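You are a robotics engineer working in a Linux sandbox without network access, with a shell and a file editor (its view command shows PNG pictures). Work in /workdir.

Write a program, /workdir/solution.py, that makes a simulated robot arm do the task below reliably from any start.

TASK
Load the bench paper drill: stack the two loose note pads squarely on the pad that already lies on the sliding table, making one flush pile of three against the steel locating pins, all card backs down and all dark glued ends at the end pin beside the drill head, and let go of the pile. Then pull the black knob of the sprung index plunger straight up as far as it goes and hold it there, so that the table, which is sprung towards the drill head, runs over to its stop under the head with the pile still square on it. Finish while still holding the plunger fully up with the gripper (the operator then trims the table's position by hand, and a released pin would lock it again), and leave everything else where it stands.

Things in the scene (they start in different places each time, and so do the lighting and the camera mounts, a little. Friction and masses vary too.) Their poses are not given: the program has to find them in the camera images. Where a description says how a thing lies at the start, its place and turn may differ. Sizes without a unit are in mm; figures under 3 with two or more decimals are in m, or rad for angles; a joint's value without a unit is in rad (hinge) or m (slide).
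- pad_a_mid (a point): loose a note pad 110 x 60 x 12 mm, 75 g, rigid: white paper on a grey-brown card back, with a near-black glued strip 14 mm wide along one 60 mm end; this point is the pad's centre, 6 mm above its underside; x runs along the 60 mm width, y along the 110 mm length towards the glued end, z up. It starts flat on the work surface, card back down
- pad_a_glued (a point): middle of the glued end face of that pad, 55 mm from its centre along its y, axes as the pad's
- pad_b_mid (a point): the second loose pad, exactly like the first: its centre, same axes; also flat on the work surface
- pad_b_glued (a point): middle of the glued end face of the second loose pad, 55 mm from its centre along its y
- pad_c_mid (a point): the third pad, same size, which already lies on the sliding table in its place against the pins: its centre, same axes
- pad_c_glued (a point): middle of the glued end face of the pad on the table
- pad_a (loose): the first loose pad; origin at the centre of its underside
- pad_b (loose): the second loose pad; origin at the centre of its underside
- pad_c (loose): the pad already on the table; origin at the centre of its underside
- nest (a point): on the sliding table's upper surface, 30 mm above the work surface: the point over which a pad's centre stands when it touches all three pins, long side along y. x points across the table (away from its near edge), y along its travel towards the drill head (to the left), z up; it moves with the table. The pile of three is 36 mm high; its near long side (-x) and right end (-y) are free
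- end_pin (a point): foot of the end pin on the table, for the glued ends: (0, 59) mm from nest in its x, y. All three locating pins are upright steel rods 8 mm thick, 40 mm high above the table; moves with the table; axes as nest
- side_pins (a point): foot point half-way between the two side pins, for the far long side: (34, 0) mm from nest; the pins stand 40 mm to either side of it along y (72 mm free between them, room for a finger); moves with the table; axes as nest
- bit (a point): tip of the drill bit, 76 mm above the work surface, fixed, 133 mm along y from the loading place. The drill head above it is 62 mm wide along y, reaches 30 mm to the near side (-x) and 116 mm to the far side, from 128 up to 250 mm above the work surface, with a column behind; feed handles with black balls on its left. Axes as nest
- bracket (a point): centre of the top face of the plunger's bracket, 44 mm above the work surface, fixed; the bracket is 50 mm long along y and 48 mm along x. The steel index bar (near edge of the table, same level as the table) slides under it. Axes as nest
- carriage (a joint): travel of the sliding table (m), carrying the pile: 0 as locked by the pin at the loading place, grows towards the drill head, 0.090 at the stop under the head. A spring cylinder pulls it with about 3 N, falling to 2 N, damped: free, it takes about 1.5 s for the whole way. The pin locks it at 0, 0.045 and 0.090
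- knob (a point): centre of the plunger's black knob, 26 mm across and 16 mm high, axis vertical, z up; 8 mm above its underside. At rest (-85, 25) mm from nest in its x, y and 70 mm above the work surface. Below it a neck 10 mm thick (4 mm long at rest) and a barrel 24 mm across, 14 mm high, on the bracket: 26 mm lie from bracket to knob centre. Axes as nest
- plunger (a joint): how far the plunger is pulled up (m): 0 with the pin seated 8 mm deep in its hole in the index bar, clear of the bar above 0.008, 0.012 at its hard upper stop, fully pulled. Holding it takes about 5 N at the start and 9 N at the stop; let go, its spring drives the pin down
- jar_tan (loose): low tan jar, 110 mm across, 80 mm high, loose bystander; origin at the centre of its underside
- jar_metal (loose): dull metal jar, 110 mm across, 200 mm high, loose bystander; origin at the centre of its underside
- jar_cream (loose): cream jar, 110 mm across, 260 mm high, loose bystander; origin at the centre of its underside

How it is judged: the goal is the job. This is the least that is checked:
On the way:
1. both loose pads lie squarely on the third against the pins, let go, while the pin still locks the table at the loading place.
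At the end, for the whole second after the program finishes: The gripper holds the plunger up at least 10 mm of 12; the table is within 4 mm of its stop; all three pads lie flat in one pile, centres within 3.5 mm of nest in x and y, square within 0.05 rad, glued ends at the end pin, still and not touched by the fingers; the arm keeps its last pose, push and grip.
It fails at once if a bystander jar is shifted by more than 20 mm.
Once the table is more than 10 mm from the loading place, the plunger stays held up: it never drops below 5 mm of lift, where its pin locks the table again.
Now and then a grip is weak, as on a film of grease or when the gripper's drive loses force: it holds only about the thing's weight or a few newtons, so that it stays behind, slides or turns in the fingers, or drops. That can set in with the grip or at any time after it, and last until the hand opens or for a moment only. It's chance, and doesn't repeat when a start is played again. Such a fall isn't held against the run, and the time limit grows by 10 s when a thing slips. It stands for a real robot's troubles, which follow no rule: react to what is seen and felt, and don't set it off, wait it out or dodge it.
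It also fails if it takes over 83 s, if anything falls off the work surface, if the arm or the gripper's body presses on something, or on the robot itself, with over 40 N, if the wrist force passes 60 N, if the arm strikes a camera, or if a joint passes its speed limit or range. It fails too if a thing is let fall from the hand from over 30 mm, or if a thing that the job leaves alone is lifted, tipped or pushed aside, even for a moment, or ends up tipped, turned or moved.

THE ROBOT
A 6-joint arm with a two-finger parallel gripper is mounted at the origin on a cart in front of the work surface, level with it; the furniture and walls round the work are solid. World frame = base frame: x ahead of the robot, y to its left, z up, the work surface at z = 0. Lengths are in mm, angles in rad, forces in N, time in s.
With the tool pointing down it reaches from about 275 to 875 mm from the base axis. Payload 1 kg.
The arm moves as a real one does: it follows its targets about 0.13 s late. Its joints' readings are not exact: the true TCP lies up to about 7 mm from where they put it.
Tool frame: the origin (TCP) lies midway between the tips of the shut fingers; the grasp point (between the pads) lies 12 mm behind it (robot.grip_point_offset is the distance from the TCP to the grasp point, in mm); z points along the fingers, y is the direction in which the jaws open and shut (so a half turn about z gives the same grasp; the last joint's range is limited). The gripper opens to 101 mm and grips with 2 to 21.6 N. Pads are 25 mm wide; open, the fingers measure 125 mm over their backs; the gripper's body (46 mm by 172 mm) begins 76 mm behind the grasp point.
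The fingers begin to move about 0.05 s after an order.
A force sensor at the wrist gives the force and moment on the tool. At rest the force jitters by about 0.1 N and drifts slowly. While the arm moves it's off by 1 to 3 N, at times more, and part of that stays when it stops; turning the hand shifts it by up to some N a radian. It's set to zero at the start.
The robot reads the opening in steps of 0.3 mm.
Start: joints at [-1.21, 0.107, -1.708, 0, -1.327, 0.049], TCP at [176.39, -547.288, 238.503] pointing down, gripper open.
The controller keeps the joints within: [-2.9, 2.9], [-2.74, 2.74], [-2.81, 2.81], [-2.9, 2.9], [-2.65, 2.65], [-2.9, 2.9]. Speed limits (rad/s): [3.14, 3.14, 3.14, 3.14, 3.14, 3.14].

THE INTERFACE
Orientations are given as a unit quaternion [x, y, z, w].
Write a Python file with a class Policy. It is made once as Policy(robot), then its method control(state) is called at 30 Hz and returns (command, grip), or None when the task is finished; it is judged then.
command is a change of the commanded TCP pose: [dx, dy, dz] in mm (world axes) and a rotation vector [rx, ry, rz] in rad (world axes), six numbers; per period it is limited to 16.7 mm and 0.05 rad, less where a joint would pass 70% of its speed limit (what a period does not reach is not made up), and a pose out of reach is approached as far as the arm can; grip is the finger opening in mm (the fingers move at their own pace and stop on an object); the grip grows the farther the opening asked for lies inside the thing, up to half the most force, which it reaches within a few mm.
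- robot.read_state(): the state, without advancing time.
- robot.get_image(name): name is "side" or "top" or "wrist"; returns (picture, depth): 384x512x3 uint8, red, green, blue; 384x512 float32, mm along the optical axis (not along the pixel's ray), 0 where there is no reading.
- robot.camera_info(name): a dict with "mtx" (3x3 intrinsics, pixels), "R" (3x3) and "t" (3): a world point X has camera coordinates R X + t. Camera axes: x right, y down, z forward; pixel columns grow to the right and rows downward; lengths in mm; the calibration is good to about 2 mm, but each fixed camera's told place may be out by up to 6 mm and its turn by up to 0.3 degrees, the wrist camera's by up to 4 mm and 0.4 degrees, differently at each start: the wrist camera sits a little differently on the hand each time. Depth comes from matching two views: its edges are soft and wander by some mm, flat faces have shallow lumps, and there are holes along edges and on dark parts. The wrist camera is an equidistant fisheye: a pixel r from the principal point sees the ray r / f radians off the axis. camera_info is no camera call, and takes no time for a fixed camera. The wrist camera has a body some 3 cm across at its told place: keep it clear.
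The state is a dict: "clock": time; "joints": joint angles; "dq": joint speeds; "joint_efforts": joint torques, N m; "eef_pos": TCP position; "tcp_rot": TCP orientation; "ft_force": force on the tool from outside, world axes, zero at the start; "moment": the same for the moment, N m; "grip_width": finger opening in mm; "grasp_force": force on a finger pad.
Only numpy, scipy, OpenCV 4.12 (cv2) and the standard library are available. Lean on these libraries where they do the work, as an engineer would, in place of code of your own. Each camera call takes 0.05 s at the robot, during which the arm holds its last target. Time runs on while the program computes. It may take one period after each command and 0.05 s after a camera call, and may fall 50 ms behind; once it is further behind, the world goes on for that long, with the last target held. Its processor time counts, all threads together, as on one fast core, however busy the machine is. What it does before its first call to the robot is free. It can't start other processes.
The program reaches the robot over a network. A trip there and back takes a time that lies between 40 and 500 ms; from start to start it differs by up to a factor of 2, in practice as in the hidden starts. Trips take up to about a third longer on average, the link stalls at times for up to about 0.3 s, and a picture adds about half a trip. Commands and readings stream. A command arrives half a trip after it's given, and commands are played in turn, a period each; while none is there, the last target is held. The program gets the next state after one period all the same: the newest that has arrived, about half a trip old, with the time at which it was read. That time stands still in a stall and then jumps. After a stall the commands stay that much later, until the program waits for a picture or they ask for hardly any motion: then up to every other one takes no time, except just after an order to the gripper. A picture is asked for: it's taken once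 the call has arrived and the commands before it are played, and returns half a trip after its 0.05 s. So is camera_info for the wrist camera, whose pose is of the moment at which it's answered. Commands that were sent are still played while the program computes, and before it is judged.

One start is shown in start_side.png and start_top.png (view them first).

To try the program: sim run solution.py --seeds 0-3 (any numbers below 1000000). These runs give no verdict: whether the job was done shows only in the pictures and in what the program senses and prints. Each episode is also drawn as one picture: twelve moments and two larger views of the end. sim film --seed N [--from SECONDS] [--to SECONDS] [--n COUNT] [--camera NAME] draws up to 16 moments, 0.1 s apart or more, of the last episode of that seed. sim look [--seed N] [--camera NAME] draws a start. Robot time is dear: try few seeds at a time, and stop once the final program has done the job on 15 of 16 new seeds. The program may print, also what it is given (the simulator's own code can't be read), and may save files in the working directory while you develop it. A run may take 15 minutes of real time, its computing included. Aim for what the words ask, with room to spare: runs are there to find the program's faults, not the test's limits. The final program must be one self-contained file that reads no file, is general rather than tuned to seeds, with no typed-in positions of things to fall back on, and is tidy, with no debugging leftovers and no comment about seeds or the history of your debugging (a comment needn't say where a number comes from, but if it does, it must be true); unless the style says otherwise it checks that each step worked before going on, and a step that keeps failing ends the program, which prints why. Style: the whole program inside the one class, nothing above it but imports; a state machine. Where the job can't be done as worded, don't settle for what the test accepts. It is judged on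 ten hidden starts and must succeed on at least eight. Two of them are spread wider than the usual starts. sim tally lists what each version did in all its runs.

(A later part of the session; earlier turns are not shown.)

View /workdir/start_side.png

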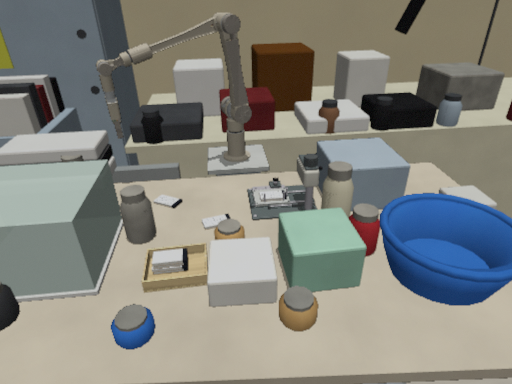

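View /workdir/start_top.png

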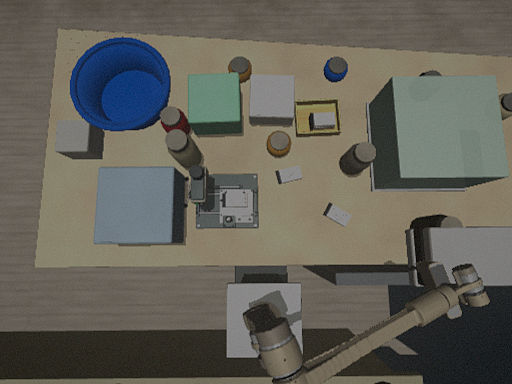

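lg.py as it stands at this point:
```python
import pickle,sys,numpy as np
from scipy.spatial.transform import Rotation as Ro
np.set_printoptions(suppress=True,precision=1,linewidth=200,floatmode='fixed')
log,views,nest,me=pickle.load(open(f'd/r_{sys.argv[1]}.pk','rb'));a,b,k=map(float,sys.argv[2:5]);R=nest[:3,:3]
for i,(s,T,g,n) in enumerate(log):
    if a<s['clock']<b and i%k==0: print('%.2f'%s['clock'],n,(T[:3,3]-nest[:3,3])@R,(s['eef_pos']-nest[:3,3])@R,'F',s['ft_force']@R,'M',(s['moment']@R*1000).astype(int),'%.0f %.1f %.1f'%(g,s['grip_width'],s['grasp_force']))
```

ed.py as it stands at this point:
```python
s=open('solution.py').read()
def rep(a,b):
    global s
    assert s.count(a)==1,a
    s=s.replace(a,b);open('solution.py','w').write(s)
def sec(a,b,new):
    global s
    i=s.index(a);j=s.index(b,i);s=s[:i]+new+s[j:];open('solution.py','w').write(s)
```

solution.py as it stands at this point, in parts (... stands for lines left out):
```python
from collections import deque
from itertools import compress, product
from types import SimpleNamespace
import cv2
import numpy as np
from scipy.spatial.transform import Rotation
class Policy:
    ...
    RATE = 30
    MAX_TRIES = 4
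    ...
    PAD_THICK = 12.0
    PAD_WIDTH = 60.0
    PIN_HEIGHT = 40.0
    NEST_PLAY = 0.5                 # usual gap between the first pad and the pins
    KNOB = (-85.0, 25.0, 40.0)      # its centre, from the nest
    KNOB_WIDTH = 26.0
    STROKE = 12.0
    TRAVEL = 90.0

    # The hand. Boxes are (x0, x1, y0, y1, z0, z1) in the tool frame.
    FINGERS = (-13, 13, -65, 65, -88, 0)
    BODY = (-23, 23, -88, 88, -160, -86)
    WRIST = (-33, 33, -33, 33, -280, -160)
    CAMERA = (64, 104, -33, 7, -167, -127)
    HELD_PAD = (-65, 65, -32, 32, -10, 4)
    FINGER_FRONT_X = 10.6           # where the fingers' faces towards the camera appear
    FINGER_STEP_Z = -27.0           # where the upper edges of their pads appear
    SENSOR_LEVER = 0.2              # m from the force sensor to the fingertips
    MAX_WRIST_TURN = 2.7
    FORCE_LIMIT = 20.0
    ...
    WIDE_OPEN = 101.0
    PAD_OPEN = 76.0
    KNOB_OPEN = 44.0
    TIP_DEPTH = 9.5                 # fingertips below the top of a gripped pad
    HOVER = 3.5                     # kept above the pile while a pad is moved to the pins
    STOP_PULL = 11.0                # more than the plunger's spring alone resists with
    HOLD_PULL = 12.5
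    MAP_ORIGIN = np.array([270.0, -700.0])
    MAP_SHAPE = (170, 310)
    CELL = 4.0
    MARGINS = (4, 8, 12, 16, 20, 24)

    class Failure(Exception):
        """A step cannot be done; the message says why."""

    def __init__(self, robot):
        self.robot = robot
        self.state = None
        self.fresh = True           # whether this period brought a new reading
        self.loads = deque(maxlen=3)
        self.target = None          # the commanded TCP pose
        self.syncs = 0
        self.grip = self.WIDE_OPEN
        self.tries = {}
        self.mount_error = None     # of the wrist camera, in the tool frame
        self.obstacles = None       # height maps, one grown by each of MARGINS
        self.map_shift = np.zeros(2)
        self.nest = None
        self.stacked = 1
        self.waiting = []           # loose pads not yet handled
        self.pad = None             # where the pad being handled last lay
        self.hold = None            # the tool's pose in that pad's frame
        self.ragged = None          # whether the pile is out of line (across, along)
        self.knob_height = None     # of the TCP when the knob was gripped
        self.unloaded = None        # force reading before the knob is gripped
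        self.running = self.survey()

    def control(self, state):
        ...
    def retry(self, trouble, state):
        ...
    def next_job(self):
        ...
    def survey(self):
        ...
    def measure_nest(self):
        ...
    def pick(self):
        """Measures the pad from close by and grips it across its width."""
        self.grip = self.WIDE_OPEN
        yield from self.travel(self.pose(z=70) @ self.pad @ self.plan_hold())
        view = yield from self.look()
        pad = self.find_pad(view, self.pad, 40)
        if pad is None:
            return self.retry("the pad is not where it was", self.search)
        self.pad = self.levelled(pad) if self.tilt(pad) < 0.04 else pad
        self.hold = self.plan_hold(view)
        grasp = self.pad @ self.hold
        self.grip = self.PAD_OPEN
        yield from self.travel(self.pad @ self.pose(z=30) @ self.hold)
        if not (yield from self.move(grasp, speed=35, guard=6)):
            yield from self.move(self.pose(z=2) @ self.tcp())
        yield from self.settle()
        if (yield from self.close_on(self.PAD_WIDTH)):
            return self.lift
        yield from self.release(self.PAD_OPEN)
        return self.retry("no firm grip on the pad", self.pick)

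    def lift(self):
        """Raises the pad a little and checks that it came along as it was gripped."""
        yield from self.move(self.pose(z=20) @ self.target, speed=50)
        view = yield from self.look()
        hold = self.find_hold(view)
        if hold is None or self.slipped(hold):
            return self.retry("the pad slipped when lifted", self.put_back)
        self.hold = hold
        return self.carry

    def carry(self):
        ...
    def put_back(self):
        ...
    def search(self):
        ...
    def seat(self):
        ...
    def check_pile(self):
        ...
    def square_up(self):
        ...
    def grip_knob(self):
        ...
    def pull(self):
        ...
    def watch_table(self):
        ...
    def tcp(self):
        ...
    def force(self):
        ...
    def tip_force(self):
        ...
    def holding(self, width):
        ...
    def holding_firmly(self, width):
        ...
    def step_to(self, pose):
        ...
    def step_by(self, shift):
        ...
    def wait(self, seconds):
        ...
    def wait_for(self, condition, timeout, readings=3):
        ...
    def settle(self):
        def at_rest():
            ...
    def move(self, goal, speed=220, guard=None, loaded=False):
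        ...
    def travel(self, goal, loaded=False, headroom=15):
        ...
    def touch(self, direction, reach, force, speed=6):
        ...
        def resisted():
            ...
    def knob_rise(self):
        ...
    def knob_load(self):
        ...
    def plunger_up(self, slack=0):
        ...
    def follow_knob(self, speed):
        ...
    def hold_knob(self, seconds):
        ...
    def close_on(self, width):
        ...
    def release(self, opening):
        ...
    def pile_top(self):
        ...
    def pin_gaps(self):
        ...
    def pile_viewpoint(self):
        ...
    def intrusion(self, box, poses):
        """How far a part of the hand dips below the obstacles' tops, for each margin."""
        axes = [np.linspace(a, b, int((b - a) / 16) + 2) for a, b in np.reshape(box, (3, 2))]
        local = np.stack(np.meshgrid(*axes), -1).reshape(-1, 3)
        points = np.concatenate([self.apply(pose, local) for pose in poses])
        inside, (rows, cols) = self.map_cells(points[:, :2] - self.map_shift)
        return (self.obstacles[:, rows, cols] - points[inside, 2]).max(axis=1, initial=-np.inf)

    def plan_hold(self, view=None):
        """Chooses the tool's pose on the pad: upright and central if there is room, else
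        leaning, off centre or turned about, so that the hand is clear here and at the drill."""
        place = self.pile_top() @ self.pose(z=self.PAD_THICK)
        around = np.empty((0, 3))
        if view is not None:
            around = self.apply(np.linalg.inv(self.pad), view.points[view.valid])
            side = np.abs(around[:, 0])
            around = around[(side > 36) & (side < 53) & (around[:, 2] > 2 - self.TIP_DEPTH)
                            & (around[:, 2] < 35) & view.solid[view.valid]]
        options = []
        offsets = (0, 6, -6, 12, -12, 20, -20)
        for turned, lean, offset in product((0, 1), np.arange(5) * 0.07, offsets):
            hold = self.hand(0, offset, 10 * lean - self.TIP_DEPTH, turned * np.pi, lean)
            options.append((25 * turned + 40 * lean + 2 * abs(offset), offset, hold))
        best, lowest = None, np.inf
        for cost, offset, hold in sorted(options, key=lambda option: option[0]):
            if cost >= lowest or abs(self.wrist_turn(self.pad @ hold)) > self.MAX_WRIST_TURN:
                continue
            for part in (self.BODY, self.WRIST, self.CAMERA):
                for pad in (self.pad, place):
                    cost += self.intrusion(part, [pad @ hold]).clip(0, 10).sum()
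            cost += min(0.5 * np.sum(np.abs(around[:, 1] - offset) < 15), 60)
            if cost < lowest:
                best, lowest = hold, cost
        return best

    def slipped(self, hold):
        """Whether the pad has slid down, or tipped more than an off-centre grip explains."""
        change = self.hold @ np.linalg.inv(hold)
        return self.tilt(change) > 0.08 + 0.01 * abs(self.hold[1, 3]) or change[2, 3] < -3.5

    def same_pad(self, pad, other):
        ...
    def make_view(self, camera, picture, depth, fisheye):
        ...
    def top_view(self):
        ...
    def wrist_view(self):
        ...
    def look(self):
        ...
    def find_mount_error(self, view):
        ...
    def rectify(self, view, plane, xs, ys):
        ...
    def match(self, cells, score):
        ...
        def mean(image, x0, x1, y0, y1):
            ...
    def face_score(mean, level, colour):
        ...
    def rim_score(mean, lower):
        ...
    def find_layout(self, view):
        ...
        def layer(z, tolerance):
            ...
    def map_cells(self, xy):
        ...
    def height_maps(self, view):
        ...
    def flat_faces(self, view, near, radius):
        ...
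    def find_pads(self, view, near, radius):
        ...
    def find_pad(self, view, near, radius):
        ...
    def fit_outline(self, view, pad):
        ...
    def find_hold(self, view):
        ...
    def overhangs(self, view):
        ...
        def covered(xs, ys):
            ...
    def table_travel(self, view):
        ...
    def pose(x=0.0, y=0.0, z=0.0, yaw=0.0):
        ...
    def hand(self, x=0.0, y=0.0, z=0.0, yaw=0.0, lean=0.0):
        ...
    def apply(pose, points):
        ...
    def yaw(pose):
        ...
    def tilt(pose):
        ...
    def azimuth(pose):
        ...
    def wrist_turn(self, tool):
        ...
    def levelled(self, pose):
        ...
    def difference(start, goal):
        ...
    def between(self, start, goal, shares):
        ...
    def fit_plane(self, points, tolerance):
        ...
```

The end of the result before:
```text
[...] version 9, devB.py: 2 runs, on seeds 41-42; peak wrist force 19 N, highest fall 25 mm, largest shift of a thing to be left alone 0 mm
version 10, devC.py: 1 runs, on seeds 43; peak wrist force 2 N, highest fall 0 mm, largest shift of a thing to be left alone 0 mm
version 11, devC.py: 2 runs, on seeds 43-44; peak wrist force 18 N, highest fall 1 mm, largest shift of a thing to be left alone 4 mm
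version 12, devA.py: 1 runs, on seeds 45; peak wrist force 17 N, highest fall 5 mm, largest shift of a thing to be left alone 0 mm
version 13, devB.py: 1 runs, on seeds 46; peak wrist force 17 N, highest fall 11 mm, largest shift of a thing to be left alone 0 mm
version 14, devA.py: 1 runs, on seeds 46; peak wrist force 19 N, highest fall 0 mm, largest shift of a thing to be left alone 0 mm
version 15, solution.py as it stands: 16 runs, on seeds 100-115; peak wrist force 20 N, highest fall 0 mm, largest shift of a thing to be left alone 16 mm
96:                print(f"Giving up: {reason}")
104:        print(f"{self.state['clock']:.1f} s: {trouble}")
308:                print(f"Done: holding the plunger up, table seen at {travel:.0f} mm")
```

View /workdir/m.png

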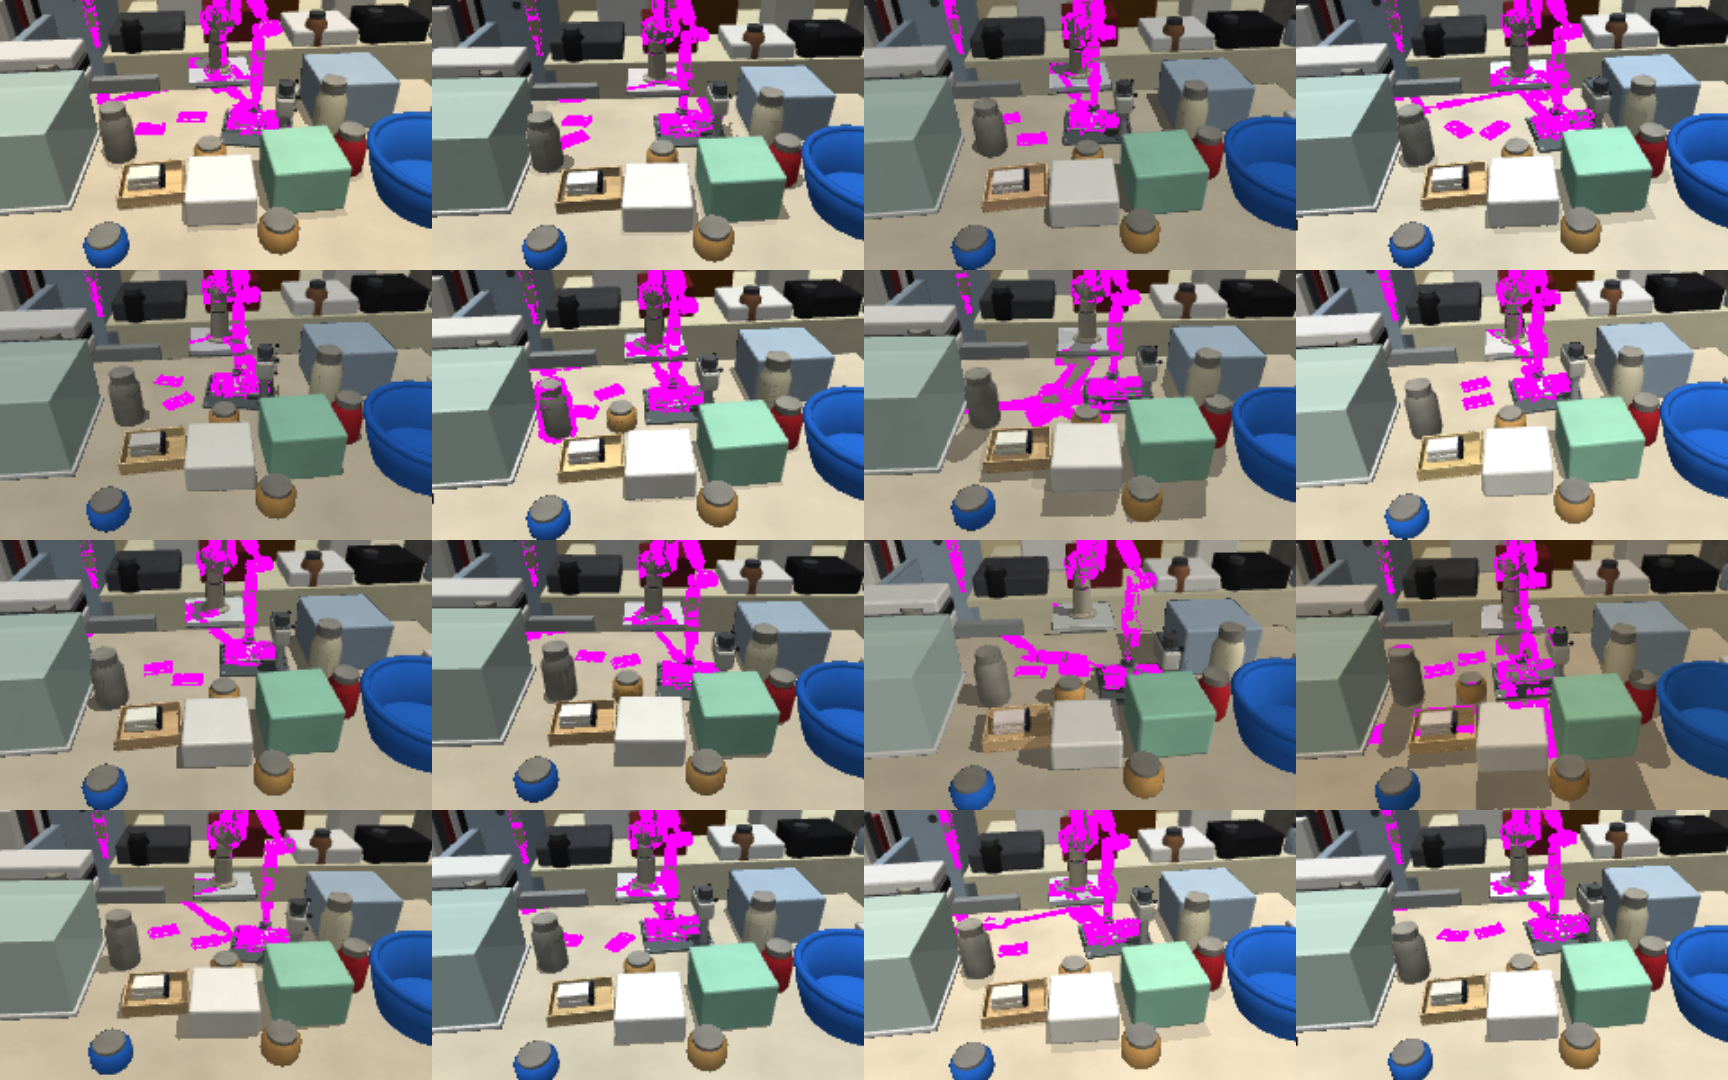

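```bash
cd /workdir; sim film --seed 105 --from 23 --to 33 --n 12 --camera wrist; cp $(ls -t pics/*|head -1) f1.png; sim film --seed 105 --from 23 --to 33 --n 12 --camera side; cp $(ls -t pics/*|head -1) f2.png; cat solution.py wrap.txt > dev.py; sim run dev.py --seeds 105 | grep -v touch; sim tally dev.py | tail -1
```

View /workdir/f1.png

View /workdir/f2.png

```text
picture: /workdir/pics/part_0_105.png
picture: /workdir/pics/part_1_105.png
seed 105: ran (52.46 s, 0.23 s of it while the program computed)
  peaks (forces smoothed over 0.04 s; joint_speed as a share of its limit): {'wrist_N': 18.14, 'joint_speed': 0.39}
  printed:
    0.0 measure_nest
        pad [595.8    23.2    48.1     0.02   -0.009   0.   ] rel [-6.2   -8.8    6.1    0.02  -0.009  0.   ]
    5.0 pick
        pad [ 480.7   -222.3     16.8      0.536   -0.005    0.002] rel [-0.8   -1.9    4.8    0.012 -0.003  0.005]
    9.2 lift
    10.2 s: the pad slipped when lifted
    10.2 put_back
    11.1 pick
        pad [ 479.4   -222.6     16.8      0.54    -0.005    0.003] rel [-1.3    0.4    0.1    0.004 -0.002  0.005]
    14.4 lift
        hold [-0.61  -0.263 -9.205] [-0.004 -1.    -0.005] 0.004
    15.4 carry
        hold [-0.788 -0.397 -9.123] [-0.001 -1.    -0.006] 0.004
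    17.9 seat
    25.0 check_pile
        pad [595.5    24.3    59.2     0.024  -0.009   0.002] rel [-0.7    0.6   -0.9    0.004  0.     0.002]
    26.2 pick
        pad [ 609.9   -321.6     18.      -0.215   -0.006    0.005] rel [ 1.7   -1.1    6.    -0.04  -0.006  0.004]
    32.1 lift
        hold [-0.569 -0.464 -9.246] [-0.004 -1.    -0.003] 0.007
    33.1 carry
        hold [-0.93  -0.427 -9.479] [-0.001 -1.    -0.003] 0.008
    37.0 seat
    43.8 check_pile
        pad [595.     24.4    71.2     0.02   -0.007   0.003] rel [-1.1    0.7   -0.9    0.     0.002  0.003]
    45.0 grip_knob
    47.2 pull
    49.6 watch_table
    Done: holding the plunger up, table seen at 89 mm
    END (np.float64(12.3), array([ -0.9,   0.3, -16.8])) 51.0667 key 73104 mount [1.468 4.331 0.076]
seed 105 drawn, picture: /workdir/pics/film_54_105.png
1 run
version 16, dev.py as it stands: 1 runs, on seeds 105; peak wrist force 18 N, highest fall 0 mm, largest shift of a thing to be left alone 16 mm
```

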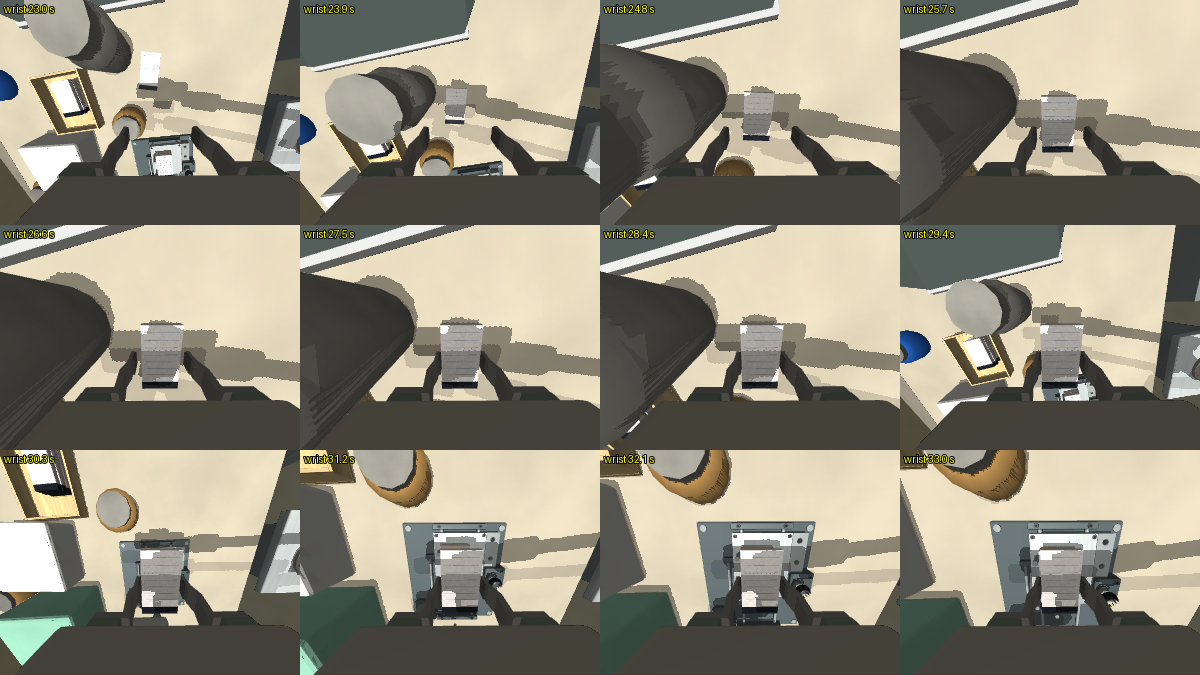

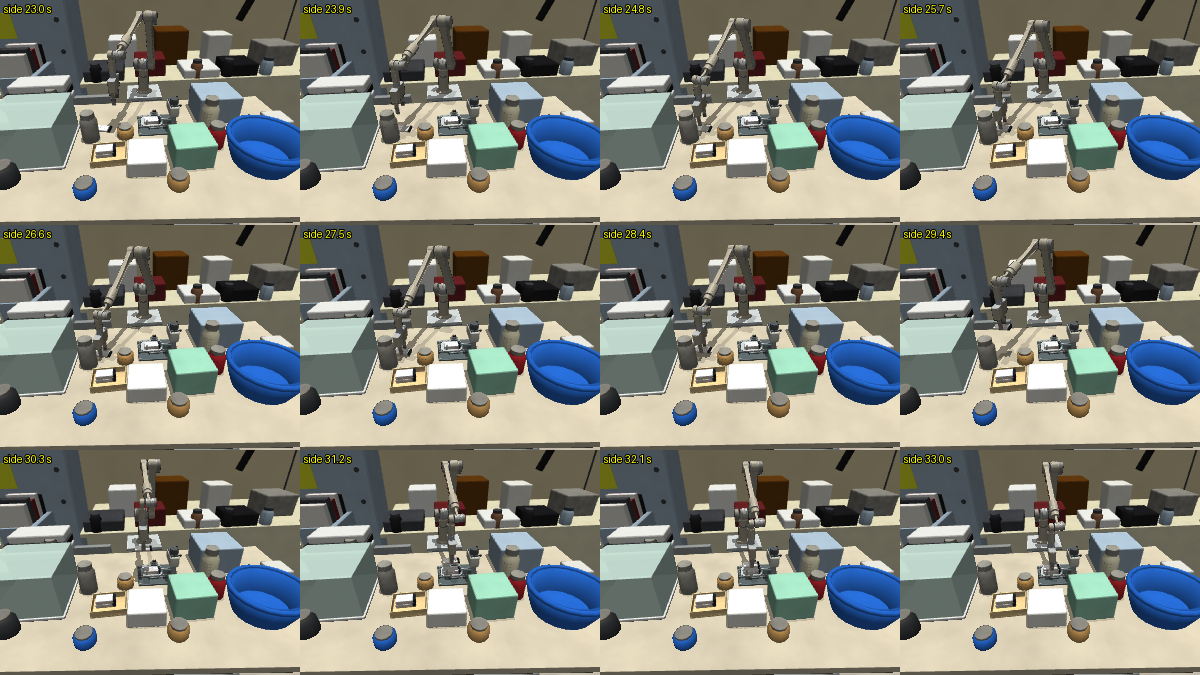

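```bash
cd /workdir; cat > t4.py <<'E'
import pickle,sys,numpy as np,cv2
from solution import Policy
np.set_printoptions(suppress=True,precision=1,linewidth=200)
class R:
    def get_image(s,n): return s.im
    def camera_info(s,n): return s.c
o=[]
for k in ('73104','48343'):
    log,views,nest,me=pickle.load(open(f'd/r_{k}.pk','rb'));r=R();p=Policy(r);c,I,d=views[0][:3];r.im=(I,d);r.c=c;p.state=log[0][0];p.mount_error=me
    v=p.top_view();n0,w=p.find_layout(v);p.obstacles=p.height_maps(v);p.map_shift=(nest-n0)[:2,3];p.nest=nest
    c,I,d,f,st,n,sk=[x for x in views if x[5]=='pick'][-1];r.im=(I,d);r.c=c;p.state=st;vw=p.wrist_view();p.pad=p.find_pad(vw,w[1],50)
    Q=p.apply(np.linalg.inv(p.levelled(p.pad)),v.points.reshape(-1,3)+np.r_[p.map_shift,0]);Q=Q[(abs(Q[:,:2])<200).all(1)];Q=Q[Q[:,2].argsort()]
    print('jar',Q[(Q[:,2]>178)&(Q[:,2]<200)].mean(0))
    J=np.zeros((800,800,3),'u1');cm=cv2.applyColorMap(np.arange(256,dtype='u1')[None],cv2.COLORMAP_TURBO)[0]
    for q in Q: cv2.circle(J,(int(400-2*q[1]),int(400-2*q[0])),4,cm[int(np.clip(q[2]+12,0,255))].tolist(),-1)
    W=p.apply(np.linalg.inv(p.levelled(p.pad)),vw.points[vw.solid]);W=W[(abs(W[:,:2])<199).all(1)&(W[:,2]>20)];J[(400-2*W[:,0]).astype(int),(400-2*W[:,1]).astype(int)]=255
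    cv2.rectangle(J,(354,228),(446,572),(0,0,255));o.append(J)
    for lean,off in((0,0),(.28,0),(.28,12),(.28,20)):
        h=p.hand(0,off,-9,0,lean);print(lean,off,[p.intrusion(b,[P@h]).clip(0) for b in(p.BODY,p.WRIST,p.CAMERA) for P in (p.pad,p.pile_top())])
cv2.imwrite('m.png',np.hstack(o))
E
python3 t4.py; python3 lg.py 73104 28.5 32 4;python3 lg.py 48343 28.5 34.5 5
```

View /workdir/m.png

```text
jar [100.2 -83.7 184.1]
0 0 [array([105.8, 107.1, 107.8, 107.8, 107.9, 107.9]), array([0., 0., 0., 0., 0., 0.]), array([0., 0., 0., 0., 0., 0.]), array([0., 0., 0., 0., 0., 0.]), array([0., 0., 0., 0., 0., 0.]), array([0., 0., 0., 0., 0., 0.])]
0.28 0 [array([ 87.3, 102.7, 102.7, 102.8, 104.2, 107. ]), array([0., 0., 0., 0., 0., 0.]), array([0., 0., 0., 0., 0., 0.]), array([0. , 0. , 0. , 0. , 0. , 7.5]), array([0., 0., 0., 0., 0., 0.]), array([0., 0., 0., 0., 0., 0.])]
0.28 12 [array([  0. ,  43.5,  48.6,  88.7, 102.7, 102.8]), array([ 0. ,  0. ,  0. ,  0. , 18.8, 57.6]), array([0., 0., 0., 0., 0., 0.]), array([ 0. ,  0. ,  7.5, 21.9, 30.2, 32.4]), array([0., 0., 0., 0., 0., 0.]), array([0., 0., 0., 0., 0., 0.])]
0.28 20 [array([ 0. ,  0. , 16.3, 46.4, 53. , 95.3]), array([ 0. ,  0. , 18.8, 57.4, 71.8, 86. ]), array([0., 0., 0., 0., 0., 0.]), array([ 7.5, 21.9, 26.9, 31.7, 32.4, 32.4]), array([0., 0., 0., 0., 0., 0.]), array([0., 0., 0., 0., 0., 0.])]
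jar [  73.5 -111.7  184.4]
0 0 [array([ 0. ,  0. ,  0. , 50.9, 52.5, 60.6]), array([0., 0., 0., 0., 0., 0.]), array([0., 0., 0., 0., 0., 0.]), array([0., 0., 0., 0., 0., 0.]), array([0., 0., 0., 0., 0., 0.]), array([0., 0., 0., 0., 0., 0.])]
0.28 0 [array([0., 0., 0., 0., 0., 0.]), array([0., 0., 0., 0., 0., 0.]), array([0., 0., 0., 0., 0., 0.]), array([ 0.,  0.,  0.,  0.,  0., 10.]), array([0., 0., 0., 0., 0., 0.]), array([0., 0., 0., 0., 0., 0.])]
0.28 12 [array([0., 0., 0., 0., 0., 0.]), array([ 0. ,  0. ,  0. ,  0. ,  0. , 16.4]), array([0., 0., 0., 0., 0., 0.]), array([ 0. ,  0. ,  8.2, 22.6, 28.5, 31.3]), array([0., 0., 0., 0., 0., 0.]), array([0., 0., 0., 0., 0., 0.])]
0.28 20 [array([0., 0., 0., 0., 0., 0.]), array([ 0. ,  0. ,  0. ,  8.6, 53.6, 67.9]), array([0., 0., 0., 0., 0., 0.]), array([ 8.1, 22.5, 28.4, 31.3, 31.3, 31.7]), array([0., 0., 0., 0., 0., 0.]), array([0., 0., 0., 0., 0., 0.])]
28.61 pick [   6.6 -344.2  156.1] [   6.1 -343.5  175.7] F [ 0.3  0.1 -0.3] M [-19 -28   0] 101 100.7 0.0
28.74 pick [   6.3 -344.2  121.9] [   8.9 -344.6  174.5] F [-0.2 -0.2  0.8] M [ 14 -39  11] 101 100.7 0.0
28.88 pick [   5.9 -344.2   83.6] [   8.7 -345.2  152.4] F [0.3 1.0 1.6] M [ 19 -15  13] 101 100.7 0.0
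29.01 pick [   5.6 -344.2   52.2] [   6.9 -344.2  114.6] F [ 0.1 -0.1 -0.6] M [ 3 -3 12] 101 100.7 0.0
29.14 pick [   5.5 -344.2   36.9] [   6.9 -344.2   78.5] F [-1.8 -1.9  1.5] M [ 48 -20 -26] 101 100.7 0.4
29.27 pick [   5.5 -344.2   36.2] [   5.2 -343.4   48.5] F [-3.8  3.9  9.6] M [  47 -570  257] 101 100.7 5.0
29.41 pick [   5.5 -344.2   36.2] [   9.7 -345.7   42.8] F [1.3 0.5 2.3] M [  -6 -206   82] 101 100.7 0.9
29.54 pick [   5.5 -344.2   36.2] [   6.4 -343.6   37.3] F [-0.1  1.5  2.2] M [ 91 -59  92] 101 100.7 1.0
29.68 pick [   5.5 -344.2   36.2] [   6.4 -343.8   37.2] F [0.2 1.2 2.2] M [  77 -107   88] 101 100.7 1.1
30.18 pick [   5.7 -344.3   31.3] [   6.4 -344.4   37.0] F [0.3 1.4 3.1] M [  73 -229  111] 76 100.7 1.3
30.31 pick [   6.2 -345.0   14.9] [   5.7 -344.5   35.7] F [0.5 0.5 1.2] M [  7 -17  21] 76 96.7 0.0
30.44 pick [   6.6 -345.5    2.8] [   4.0 -344.8   25.5] F [-0.1  0.8  0.8] M [113 -23 153] 76 80.1 0.0
30.57 pick [   6.6 -345.5    1.3] [   5.2 -345.5   10.0] F [ 0.5 -1.4 -0.5] M [ 13 -19  43] 76 76.3 0.0
30.71 pick [   6.5 -345.5   -2.8] [   3.5 -344.6   -1.1] F [ 0.6 -0.2 -1.1] M [28  8 17] 76 76.1 0.0
30.84 pick [   6.5 -345.5   -9.2] [   5.7 -345.8    0.1] F [-0.2  0.4  0.2] M [86 34 58] 76 76.1 0.0
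30.98 pick [   6.4 -345.5  -16.4] [   6.3 -345.9   -3.7] F [-0.2  0.7 -0.6] M [113  52  82] 76 76.1 0.0
31.11 pick [   6.3 -345.5  -22.7] [   7.2 -346.2   -9.7] F [-0.8  1.3  0.7] M [68 19 56] 76 76.1 0.0
31.24 pick [   6.3 -345.5  -26.8] [   6.8 -346.0  -17.5] F [0.0 0.4 0.1] M [23 25 48] 76 76.1 0.0
31.38 pick [   6.3 -345.5  -27.8] [   6.4 -345.9  -23.7] F [-0.3  0.0 -0.2] M [33 10 36] 76 76.1 0.0
31.51 pick [   6.3 -345.5  -27.8] [   6.3 -345.8  -27.2] F [ 0.5 -0.2  0.1] M [20 24 47] 76 76.1 0.0
31.64 pick [   6.3 -345.5  -27.8] [   6.3 -345.7  -27.6] F [ 0.3 -0.0  0.2] M [21 37 33] 76 76.1 0.0
31.77 pick [   6.3 -345.5  -27.8] [   6.4 -345.8  -27.6] F [ 0.2  0.0 -0.0] M [26 22 39] 40 76.1 0.0
31.91 pick [   6.3 -345.5  -27.8] [   6.4 -345.7  -27.6] F [ 0.3 -0.0 -0.0] M [31 28 40] 40 68.3 0.0
28.60 pick [-113.5 -414.7  104.4] [-108.4 -391.0  102.7] F [-0.0 -1.4  0.0] M [-148  -10   32] 101 100.7 0.0
28.77 pick [-114.8 -420.8  104.5] [-112.3 -408.9  102.5] F [-0.3 -1.0 -0.6] M [-156  -22   34] 101 100.7 0.0
28.93 pick [-115.0 -421.1   94.2] [-114.5 -419.0  102.3] F [-0.4 -1.5 -1.3] M [-162  -23   22] 101 100.7 0.0
29.10 pick [-115.2 -421.2   63.7] [-114.1 -421.4  101.3] F [-0.1 -0.0  0.8] M [-117   -2   27] 101 100.7 0.0
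29.27 pick [-115.4 -421.4   42.8] [-113.5 -422.4   79.4] F [-0.7 -1.4  0.5] M [-151  -19   28] 101 100.7 0.0
29.43 pick [-115.4 -421.4   42.1] [-116.9 -419.6   46.7] F [ 0.7 -0.0 -1.3] M [-160  -17   29] 101 100.7 0.0
29.60 pick [-115.4 -421.4   42.1] [-115.5 -420.7   41.7] F [-0.7 -1.5 -1.0] M [-147  -39   27] 101 100.7 0.0
30.06 pick [-115.7 -421.7   39.7] [-115.2 -421.1   42.3] F [-0.5 -0.7 -0.5] M [-146  -26   29] 76 100.7 0.0
30.23 pick [-119.1 -424.9   17.4] [-114.9 -421.4   42.7] F [-0.7 -0.5 -0.1] M [-129  -15   19] 76 96.7 0.0
30.39 pick [-122.0 -427.6   -1.5] [-114.7 -424.9   32.2] F [-1.4 -1.0 -0.1] M [-136  -38   15] 76 78.1 0.0
30.56 pick [-122.1 -427.7   -4.5] [-122.7 -425.3    2.6] F [-0.6 -0.1 -1.8] M [-158   -6   28] 76 76.1 0.0
30.73 pick [-122.2 -427.8  -12.2] [-123.1 -426.8   -3.5] F [-1.1  0.1  0.7] M [-88  33  83] 76 76.1 0.0
30.89 pick [-122.3 -427.8  -19.8] [-122.1 -427.9   -7.5] F [-1.0 -0.7  0.4] M [-89   4 101] 76 76.1 0.0
31.06 pick [-122.3 -427.8  -22.2] [-121.7 -428.1  -15.9] F [-1.3 -0.9  0.3] M [-96 -18  76] 76 76.1 0.0
31.23 pick [-122.3 -427.8  -22.2] [-122.5 -427.5  -21.9] F [-1.0  0.0  0.5] M [-101   -6   73] 76 76.1 0.0
31.39 pick [-122.3 -427.8  -22.2] [-122.2 -427.8  -22.0] F [-0.7 -0.7  0.1] M [-109   11   81] 40 76.1 0.0
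31.56 pick [-122.3 -427.8  -22.2] [-122.1 -427.8  -22.0] F [-0.9 -0.9  0.5] M [-117    4   80] 40 72.0 0.0
31.73 pick [-122.3 -427.8  -22.2] [-122.1 -427.8  -22.0] F [-0.8 -0.6  0.4] M [-116   -3   79] 40 59.7 10.8
31.89 lift [-122.2 -427.8  -15.7] [-122.1 -427.8  -22.0] F [-0.8 -0.6  0.3] M [-105   -3   81] 40 59.7 10.8
32.06 lift [-122.1 -427.7   -4.7] [-122.8 -427.2  -21.3] F [-0.1 -1.5 -1.0] M [-190  -35   34] 40 59.7 10.8
32.23 lift [-122.1 -427.7   -2.2] [-122.7 -427.0  -10.2] F [-0.8 -0.8 -1.2] M [-174  -29   27] 40 59.7 10.8
32.39 lift [-122.1 -427.7   -2.2] [-121.4 -428.1   -1.6] F [ 0.1 -1.1 -0.3] M [-178  -39   30] 40 59.7 10.8
32.84 carry [-122.1 -427.6    0.4] [-122.2 -427.4   -2.2] F [-0.3 -0.9 -1.1] M [-171  -22   32] 40 59.7 10.8
33.01 carry [-121.9 -427.5   27.0] [-122.1 -427.4   -1.9] F [-0.2 -1.3 -1.3] M [-201  -55   31] 40 59.7 10.8
33.17 carry [-121.6 -427.3   67.7] [-124.1 -425.6   10.3] F [ 0.4 -0.5 -3.7] M [-194  -20   38] 40 59.7 10.8
33.34 carry [-121.3 -427.1   98.8] [-120.8 -427.9   51.2] F [-0.3 -1.9 -0.1] M [-185  -47   24] 40 59.7 10.8
33.51 carry [-121.0 -425.9  104.6] [-119.8 -428.2   90.1] F [-0.6 -1.8 -0.7] M [-169  -34   29] 40 59.7 10.8
33.67 carry [-117.4 -413.0  104.5] [-119.5 -428.3  107.0] F [-0.9 -1.3 -0.2] M [-182  -44   17] 40 59.7 10.8
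33.84 carry [-110.0 -386.7  104.3] [-120.4 -420.0  103.1] F [-1.2 -1.2 -2.1] M [-226   -5   29] 40 59.7 10.8
34.01 carry [ -99.4 -348.8  104.0] [-113.5 -399.5  104.3] F [-1.1 -1.5 -1.3] M [-222  -24   45] 40 59.7 10.8
34.17 carry [ -86.2 -301.8  103.6] [-103.9 -365.9  104.5] F [-1.0 -1.1 -2.6] M [-211  -37   39] 40 59.7 10.8
34.34 carry [ -71.4 -248.9  103.2] [ -91.6 -322.7  104.7] F [-0.2 -2.2 -1.6] M [-209  -23   32] 40 59.7 10.8
```

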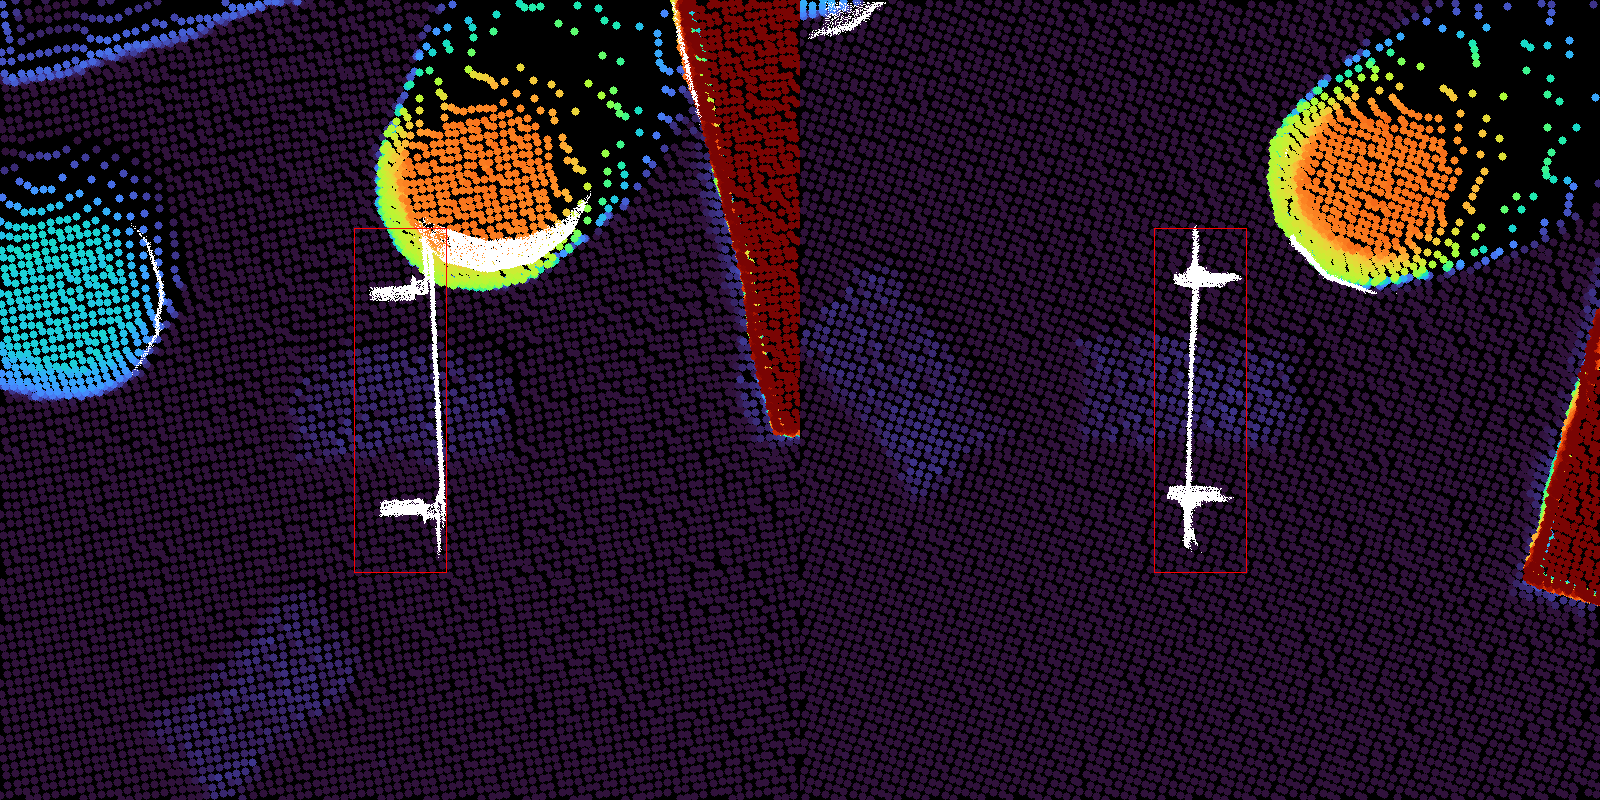

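```bash
cd /workdir; python3 - <<'E'
from ed import *
rep('''    BODY = (-23, 23, -88, 88, -160, -86)''','''    KNUCKLES = (-12, 12, -56, 56, -88, -30)     # the upper fingers when opened for a pad
    BODY = (-23, 23, -88, 88, -160, -85)''')
rep('''    MARGINS = (4, 8, 12, 16, 20, 24)
''','''    MARGINS = (4, 8, 12, 16, 20, 24)            # clearances from obstacles that are tested
    MARGIN_COSTS = (400, 200, 60, 25, 8, 4)     # the price of falling short of each
    CROWDED = "there is no room for the hand at the pad"
''')
rep('''    KNOB = (''','''    PAD_OUTLINE = (-30, 30, -55, 55, 10, 11)    # raised, to meet only what is taller than a pad
    KNOB = (''')
sec('''        self.grip = self.WIDE_OPEN
        yield from self.travel(self.pose(z=70)''','''        yield from self.travel(self.pad @ self.pose(z=30)''','''        self.grip = self.PAD_OPEN
        needed = 8 if self.CROWDED in self.tries or not self.on_bench(self.pad) else 16
        _, room, hold = self.plan_hold(self.pad)
        if room < needed:
            return self.retry(self.CROWDED, self.slide_out)
        yield from self.travel(self.pose(z=70) @ self.pad @ hold)
        view = yield from self.look()
        pad = self.find_pad(view, self.pad, 40)
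        if pad is None:
            return self.retry("the pad is not where it was", self.search)
        self.pad = self.levelled(pad) if self.tilt(pad) < 0.04 else pad
        _, room, self.hold = self.plan_hold(self.pad, view)
        if room < min(needed, 12):
            return self.retry(self.CROWDED, self.slide_out)
        grasp = self.pad @ self.hold
''')
rep('''    def lift(self):''','''    def slide_out(self):
        """Presses the fingertips on a crowded pad and slides it to where it can be gripped."""
        press, shift = self.plan_slide()
        self.grip = 20
        yield from self.travel(self.pose(z=70) @ press)
        view = yield from self.look()
        height, _ = self.rectify(view, self.pad, np.arange(-20.0, 21), np.arange(-40.0, 41))
        face = height[np.abs(height) < 12]
        if face.size < 300:
            return self.retry("the pad is not where it was", self.search)
        yield from self.move(self.pose(z=np.median(face) + 4) @ press, speed=70, guard=6)
        yield from self.settle()
        unloaded = self.force()[2]
        distance = left = np.linalg.norm(shift)
        end = self.state["clock"] + 6
        while left > 0 and self.state["clock"] < end:
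            load = self.force()[2] - unloaded
            ahead = 30 * (load > 2.5) * self.fresh / self.RATE
            sink = (5 if load < 1.5 else 0.5 * (6 - load)) * self.fresh / self.RATE
            left -= ahead
            yield self.step_by(ahead * shift / distance - (0, 0, sink))
        yield from self.wait(0.2)
        yield from self.move(self.pose(z=30) @ self.target)
        self.pad = self.pose(*shift * (1 - left / distance)) @ self.pad
        return self.check_slide

    def check_slide(self):
        """Finds where the slid pad has come to lie, before the hand turns to grip it."""
        self.grip = self.WIDE_OPEN
        yield from self.move(self.pose(z=70) @ self.target)
        view = yield from self.look()
        pad = self.find_pad(view, self.pad, 75)
        if pad is None:
            return self.retry("the pad is not where it was", self.search)
        self.pad = pad
        return self.pick

    def lift(self):''')
sec('''    def plan_hold(''','''    def slipped(''','''    def crowding(self, parts, poses):
        """The price of bringing parts of the hand to poses, and the clearance they keep."""
        tight = np.array([self.intrusion(part, poses) > 0 for part in parts])
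        room = max(compress(self.MARGINS, ~tight.any(axis=0)), default=0)
        return np.sum(tight @ self.MARGIN_COSTS), room

    def on_bench(self, pad):
        return pad[2, 3] < 22 and self.tilt(pad) < 0.04

    def plan_hold(self, pad, view=None):
        """Chooses the tool's pose on a pad: upright and central if there is room, else
        leaning, off centre or turned about, so that the hand is clear here and at the drill.
        Returns its price, its clearance at the pad, and the pose in the pad's frame."""
        place = self.pile_top() @ self.pose(z=self.PAD_THICK)
        around = np.empty((0, 3))
        if view is not None:
            around = self.apply(np.linalg.inv(pad), view.points[view.solid])
            side, height = np.abs(around[:, 0]), around[:, 2]
            around = around[(side > 36) & (side < 53) & (height > 2 - self.TIP_DEPTH) & (height < 35)]
        parts = [self.BODY, self.WRIST, self.CAMERA]
        options = []
        offsets = (0, 6, -6, 12, -12, 20, -20)
        for turned, lean, offset in product((0, 1), np.arange(5) * 0.07, offsets):
            hold = self.hand(0, offset, 10 * lean - self.TIP_DEPTH, turned * np.pi, lean)
            options.append((25 * turned + 40 * lean + 2 * abs(offset), offset, hold))
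        best = (np.inf, 0, None)
        for cost, offset, hold in sorted(options, key=lambda option: option[0]):
            if cost >= best[0] or abs(self.wrist_turn(pad @ hold)) > self.MAX_WRIST_TURN:
                continue
            there, room = self.crowding(parts, [place @ hold])
            if room < 12:
                continue
            here, room = self.crowding(parts + [self.KNUCKLES] * int(self.on_bench(pad)), [pad @ hold])
            cost += here + there + min(0.5 * np.sum(np.abs(around[:, 1] - offset) < 15), 60)
            if cost < best[0]:
                best = (cost, room, hold)
        return best

    def plan_slide(self):
        """The tool's pose for pressing on the pad, and the shift that frees the pad best."""
        shifts = []
        for distance, angle in product((35, 60), np.arange(12) * np.pi / 6):
            shift = distance * np.array([np.cos(angle), np.sin(angle), 0])
            way = [self.pose(*share * shift) @ self.pad for share in (0.4, 0.7, 1)]
            cost, room = self.crowding([self.PAD_OUTLINE], way)
            if room >= 8:
                shifts.append((cost + 0.2 * distance + self.plan_hold(way[-1])[0], shift))
        if not shifts:
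            raise self.Failure("a pad can be neither gripped nor slid free")
        shift = min(shifts, key=lambda option: option[0])[1]
        presses = []
        for yaw in np.arange(24) * np.pi / 12:
            press = self.hand(*self.pad[:3, 3], yaw)
            cost, room = self.crowding([self.BODY, self.WRIST, self.CAMERA],
                                       [self.pose(*share * shift) @ press for share in (0, 0.5, 1)])
            turn = self.wrist_turn(press)
            if room >= 8 and abs(turn) < self.MAX_WRIST_TURN:
                presses.append((cost + 2 * abs(turn - self.wrist_turn(self.target)), press))
        if not presses:
            raise self.Failure("a pad cannot be reached without touching what stands round it")
        return min(presses, key=lambda option: option[0])[1], shift

''')
E
cat > t5.py <<'E'
import pickle,glob,time,numpy as np
from solution import Policy
np.set_printoptions(suppress=True,precision=2,linewidth=200)
class R:
    def get_image(s,n): return s.im
    def camera_info(s,n): return s.c
def show(p):
    t=time.time();c,room,h=p.plan_hold(p.pad);o=f'{p.pad[:2,3]} {p.yaw(p.pad):.2f} cost {c:.0f} room {room} off {h[1,3]} x {h[1:3,0]}'
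    if room<16:
        try:
            pr,sh=p.plan_slide();o+=f' SLIDE {sh} turn {p.wrist_turn(pr):.2f} room {p.crowding([p.BODY,p.CAMERA],[pr])[1]} -> {p.plan_hold(p.pose(*sh)@p.pad)[:2]} {time.time()-t:.2f}s'
        except p.Failure as e:o+=' FAIL '+str(e)
    if c>0:print('  ',o)
for k in sorted(glob.glob('d/[rs]_*')):
    o=pickle.load(open(k,'rb'));r=R();p=Policy(r)
    if 'r_' in k: c,I,d=o[1][0][:3];r.im=(I,d);r.c=c;p.state=o[0][0][0]
    else:
        ds=np.array([o['top'][0][1]]+[x[1] for x in o['top2']]);r.im=(o['top'][0][0],ds.sum(0)/np.maximum((ds>0).sum(0),1));r.c=o['top'][1];p.state=o['st']
    v=p.top_view();p.nest,w=p.find_layout(v);p.obstacles=p.height_maps(v);p.target=p.pile_viewpoint();print(k)
    for p.pad in w: show(p)
    if '73104' in k:
        Q=v.points.reshape(-1,3);J=Q[(Q[:,2]>190)&(Q[:,2]<210)&(np.hypot(Q[:,0]-700,Q[:,1]+380)<60)].mean(0);print('ring round jar',J)
        for a in np.arange(1.2,3.5,.4):
            for yaw in(-1,-.5,0,.5,1):
                p.pad=p.pose(J[0]+119*np.cos(a),J[1]+119*np.sin(a),12,yaw);show(p)
E
OMP_NUM_THREADS=1 python3 t5.py; cat solution.py wrap.txt > dev.py; sim run dev.py --seeds 105 | grep -v touch; sim tally dev.py | tail -1
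```

```text
d/r_23832.pk
d/r_28941.pk
d/r_29631.pk
d/r_30101.pk
d/r_46349.pk
d/r_47762.pk
d/r_48343.pk
   [ 606. -312.] 0.26 cost 6 room 24 off 0.0 x [-0.99  0.14]
d/r_73104.pk
   [ 614. -312.] -0.17 cost 101 room 12 off 20.0 x [-0.98  0.21] SLIDE [-30.    51.96   0.  ] turn -2.67 room 20 -> (np.float64(0.0), 24) 0.49s
ring round jar [ 711.74 -374.59  198.78]
   [ 754.86 -263.67] -1.00 cost 462 room 4 off 20.0 x [-0.98  0.21] FAIL a pad can be neither gripped nor slid free
   [ 754.86 -263.67] -0.50 cost 71 room 16 off 0.0 x [0.99 0.14]
   [ 754.86 -263.67] 0.00 cost 190 room 8 off -6.0 x [1.   0.07] FAIL a pad can be neither gripped nor slid free
   [ 754.86 -263.67] 0.50 cost 32 room 16 off 6.0 x [-0.98  0.21]
   [ 754.86 -263.67] 1.00 cost 742 room 0 off 0.0 x [-0.98  0.21] FAIL a pad can be neither gripped nor slid free
   [ 708.27 -255.64] -1.00 cost 784 room 0 off 20.0 x [-0.99  0.14] FAIL a pad can be neither gripped nor slid free
   [ 708.27 -255.64] -0.50 cost 215 room 8 off -6.0 x [1.   0.07] FAIL a pad can be neither gripped nor slid free
   [ 708.27 -255.64] 0.00 cost 55 room 16 off 0.0 x [0.99 0.14]
   [ 708.27 -255.64] 0.50 cost 105 room 16 off -6.0 x [1.   0.07]
   [ 708.27 -255.64] 1.00 cost 747 room 0 off 20.0 x [-0.99  0.14] FAIL a pad can be neither gripped nor slid free
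   [ 662.22 -266.38] -1.00 cost 754 room 0 off 6.0 x [-0.98  0.21] SLIDE [-51.96 -30.     0.  ] turn 2.22 room 24 -> (np.float64(80.2), 20) 0.27s
   [ 662.22 -266.38] -0.50 cost 35 room 16 off 0.0 x [-0.96  0.28]
   [ 662.22 -266.38] 0.00 cost 72 room 12 off 6.0 x [-0.96  0.28] SLIDE [-60.   0.   0.] turn 1.95 room 24 -> (np.float64(0.0), 24) 0.07s
   [ 662.22 -266.38] 0.50 cost 59 room 16 off 0.0 x [0.99 0.14]
   [ 662.22 -266.38] 1.00 cost 321 room 4 off 6.0 x [-0.98  0.21] SLIDE [-60.   0.   0.] turn 1.95 room 24 -> (np.float64(8.4), 24) 0.15s
   [ 623.99 -294.21] -1.00 cost 377 room 4 off -20.0 x [0.96 0.28] SLIDE [-30.    51.96   0.  ] turn 2.27 room 24 -> (np.float64(0.0), 24) 0.37s
   [ 623.99 -294.21] -0.50 cost 742 room 0 off 0.0 x [-0.98  0.21] SLIDE [-51.96  30.     0.  ] turn 2.27 room 24 -> (np.float64(0.0), 24) 0.50s
   [ 623.99 -294.21] 0.00 cost 47 room 16 off 6.0 x [-0.96  0.28]
   [ 623.99 -294.21] 0.50 cost 88 room 16 off -12.0 x [1.   0.07]
   [ 623.99 -294.21] 1.00 cost 72 room 12 off 6.0 x [-0.96  0.28] SLIDE [-30.    51.96   0.  ] turn 2.27 room 24 -> (np.float64(0.0), 24) 0.19s
   [ 599.62 -334.72] -1.00 cost 40 room 20 off 0.0 x [0.96 0.28]
   [ 599.62 -334.72] -0.50 cost 746 room 0 off -6.0 x [-1.  0.] SLIDE [-30.    51.96   0.  ] turn -2.63 room 24 -> (np.float64(0.0), 24) 0.64s
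   [ 599.62 -334.72] 0.00 cost 161 room 8 off 20.0 x [-0.98  0.21] SLIDE [ 0. 60.  0.] turn -2.63 room 24 -> (np.float64(0.0), 24) 0.49s
   [ 599.62 -334.72] 0.50 cost 72 room 12 off 6.0 x [-0.96  0.28] SLIDE [-35.   0.   0.] turn -2.63 room 24 -> (np.float64(0.0), 24) 0.13s
   [ 599.62 -334.72] 1.00 cost 72 room 12 off 6.0 x [-0.96  0.28] SLIDE [-51.96  30.     0.  ] turn -2.63 room 24 -> (np.float64(2.8000000000000003), 24) 0.18s
   [ 592.94 -381.53] -1.00 cost 4 room 20 off 0.0 x [-1.  0.]
   [ 592.94 -381.53] -0.50 cost 145 room 12 off -20.0 x [0.99 0.14] SLIDE [-51.96  30.     0.  ] turn -2.05 room 20 -> (np.float64(0.0), 24) 0.80s
   [ 592.94 -381.53] 0.00 cost 802 room 0 off 0.0 x [-0.98  0.21] SLIDE [-51.96  30.     0.  ] turn -2.05 room 20 -> (np.float64(0.0), 24) 0.88s
   [ 592.94 -381.53] 0.50 cost 76 room 16 off 20.0 x [-0.98  0.21]
   [ 592.94 -381.53] 1.00 cost 121 room 12 off 12.0 x [-0.96  0.28] SLIDE [-60.   0.   0.] turn -2.05 room 20 -> (np.float64(0.0), 24) 0.16s
d/r_7642.pk
   [ 598. -280.] 0.35 cost 8 room 24 off 0.0 x [-0.98  0.21]
d/s_1257.pk
   [ 646. -244.] -0.26 cost 3 room 24 off 0.0 x [-1.    0.07]
d/s_2890.pk
   [ 650. -244.] -0.17 cost 3 room 24 off 0.0 x [-1.    0.07]
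d/s_30532.pk
d/s_36052.pk
d/s_39105.pk
d/s_40574.pk
   [ 634. -272.] 0.35 cost 11 room 24 off 0.0 x [-0.96  0.28]
d/s_44698.pk
   [ 618. -308.] -0.26 cost 23 room 16 off 0.0 x [-0.96  0.28]
d/s_50495.pk
   [ 634. -268.] 0.17 cost 8 room 24 off 0.0 x [-0.98  0.21]
d/s_52882.pk
d/s_6322.pk
   [ 678. -132.] 0.87 cost 4 room 20 off 0.0 x [-1.  0.]
seed 105: ran (54.0 s, 0.55 s of it while the program computed)
  peaks (forces smoothed over 0.04 s; joint_speed as a share of its limit): {'wrist_N': 16.93, 'joint_speed': 0.44}
  printed:
    0.0 measure_nest
        pad [595.9    23.3    48.      0.02   -0.011  -0.   ] rel [-6.1   -8.7    6.     0.02  -0.011 -0.   ]
    5.0 pick
        pad [ 480.7   -222.3     16.7      0.536   -0.005    0.002] rel [-0.9   -2.     4.7    0.012 -0.003  0.005]
    9.2 lift
        hold [-0.567 -0.495 -9.247] [-0.001 -1.    -0.005] 0.004
    10.2 carry
        hold [-0.871 -0.493 -9.236] [-0.001 -1.    -0.005] 0.003
    12.9 seat
    19.9 check_pile
        pad [595.8    24.5    59.1     0.02   -0.009   0.003] rel [-0.5    0.7   -0.9    0.     0.002  0.003]
    21.2 s: there is no room for the hand at the pad
    21.2 slide_out
    29.3 check_slide
        pad [ 577.3   -269.      17.7     -0.23    -0.005    0.006] rel [-1.1   -1.     5.7   -0.055 -0.006  0.005]
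    30.6 pick
        pad [ 577.5   -267.2     17.5     -0.235   -0.006    0.003] rel [-0.2    1.9   -0.2   -0.005 -0.001 -0.003]
    34.8 lift
        hold [-0.696 -0.37  -8.915] [-0.005 -1.    -0.003] 0.007
    35.9 carry
        hold [-0.622 -0.548 -8.767] [-0.005 -1.    -0.002] 0.007
    38.6 seat
    45.3 check_pile
        pad [595.5    24.5    71.1     0.02   -0.009   0.003] rel [-0.6    0.7   -1.     0.     0.002  0.003]
    46.5 grip_knob
    48.8 pull
    51.1 watch_table
    Done: holding the plunger up, table seen at 89 mm
    END (np.float64(12.3), array([ -1.2,   0.3, -16.3])) 52.6083 key 73104 mount [ 1.492  4.434 -0.017]
seed 105 drawn, picture: /workdir/pics/film_55_105.png
1 run
version 17, dev.py as it stands: 1 runs, on seeds 105; peak wrist force 17 N, highest fall 0 mm, largest shift of a thing to be left alone 0 mm
```

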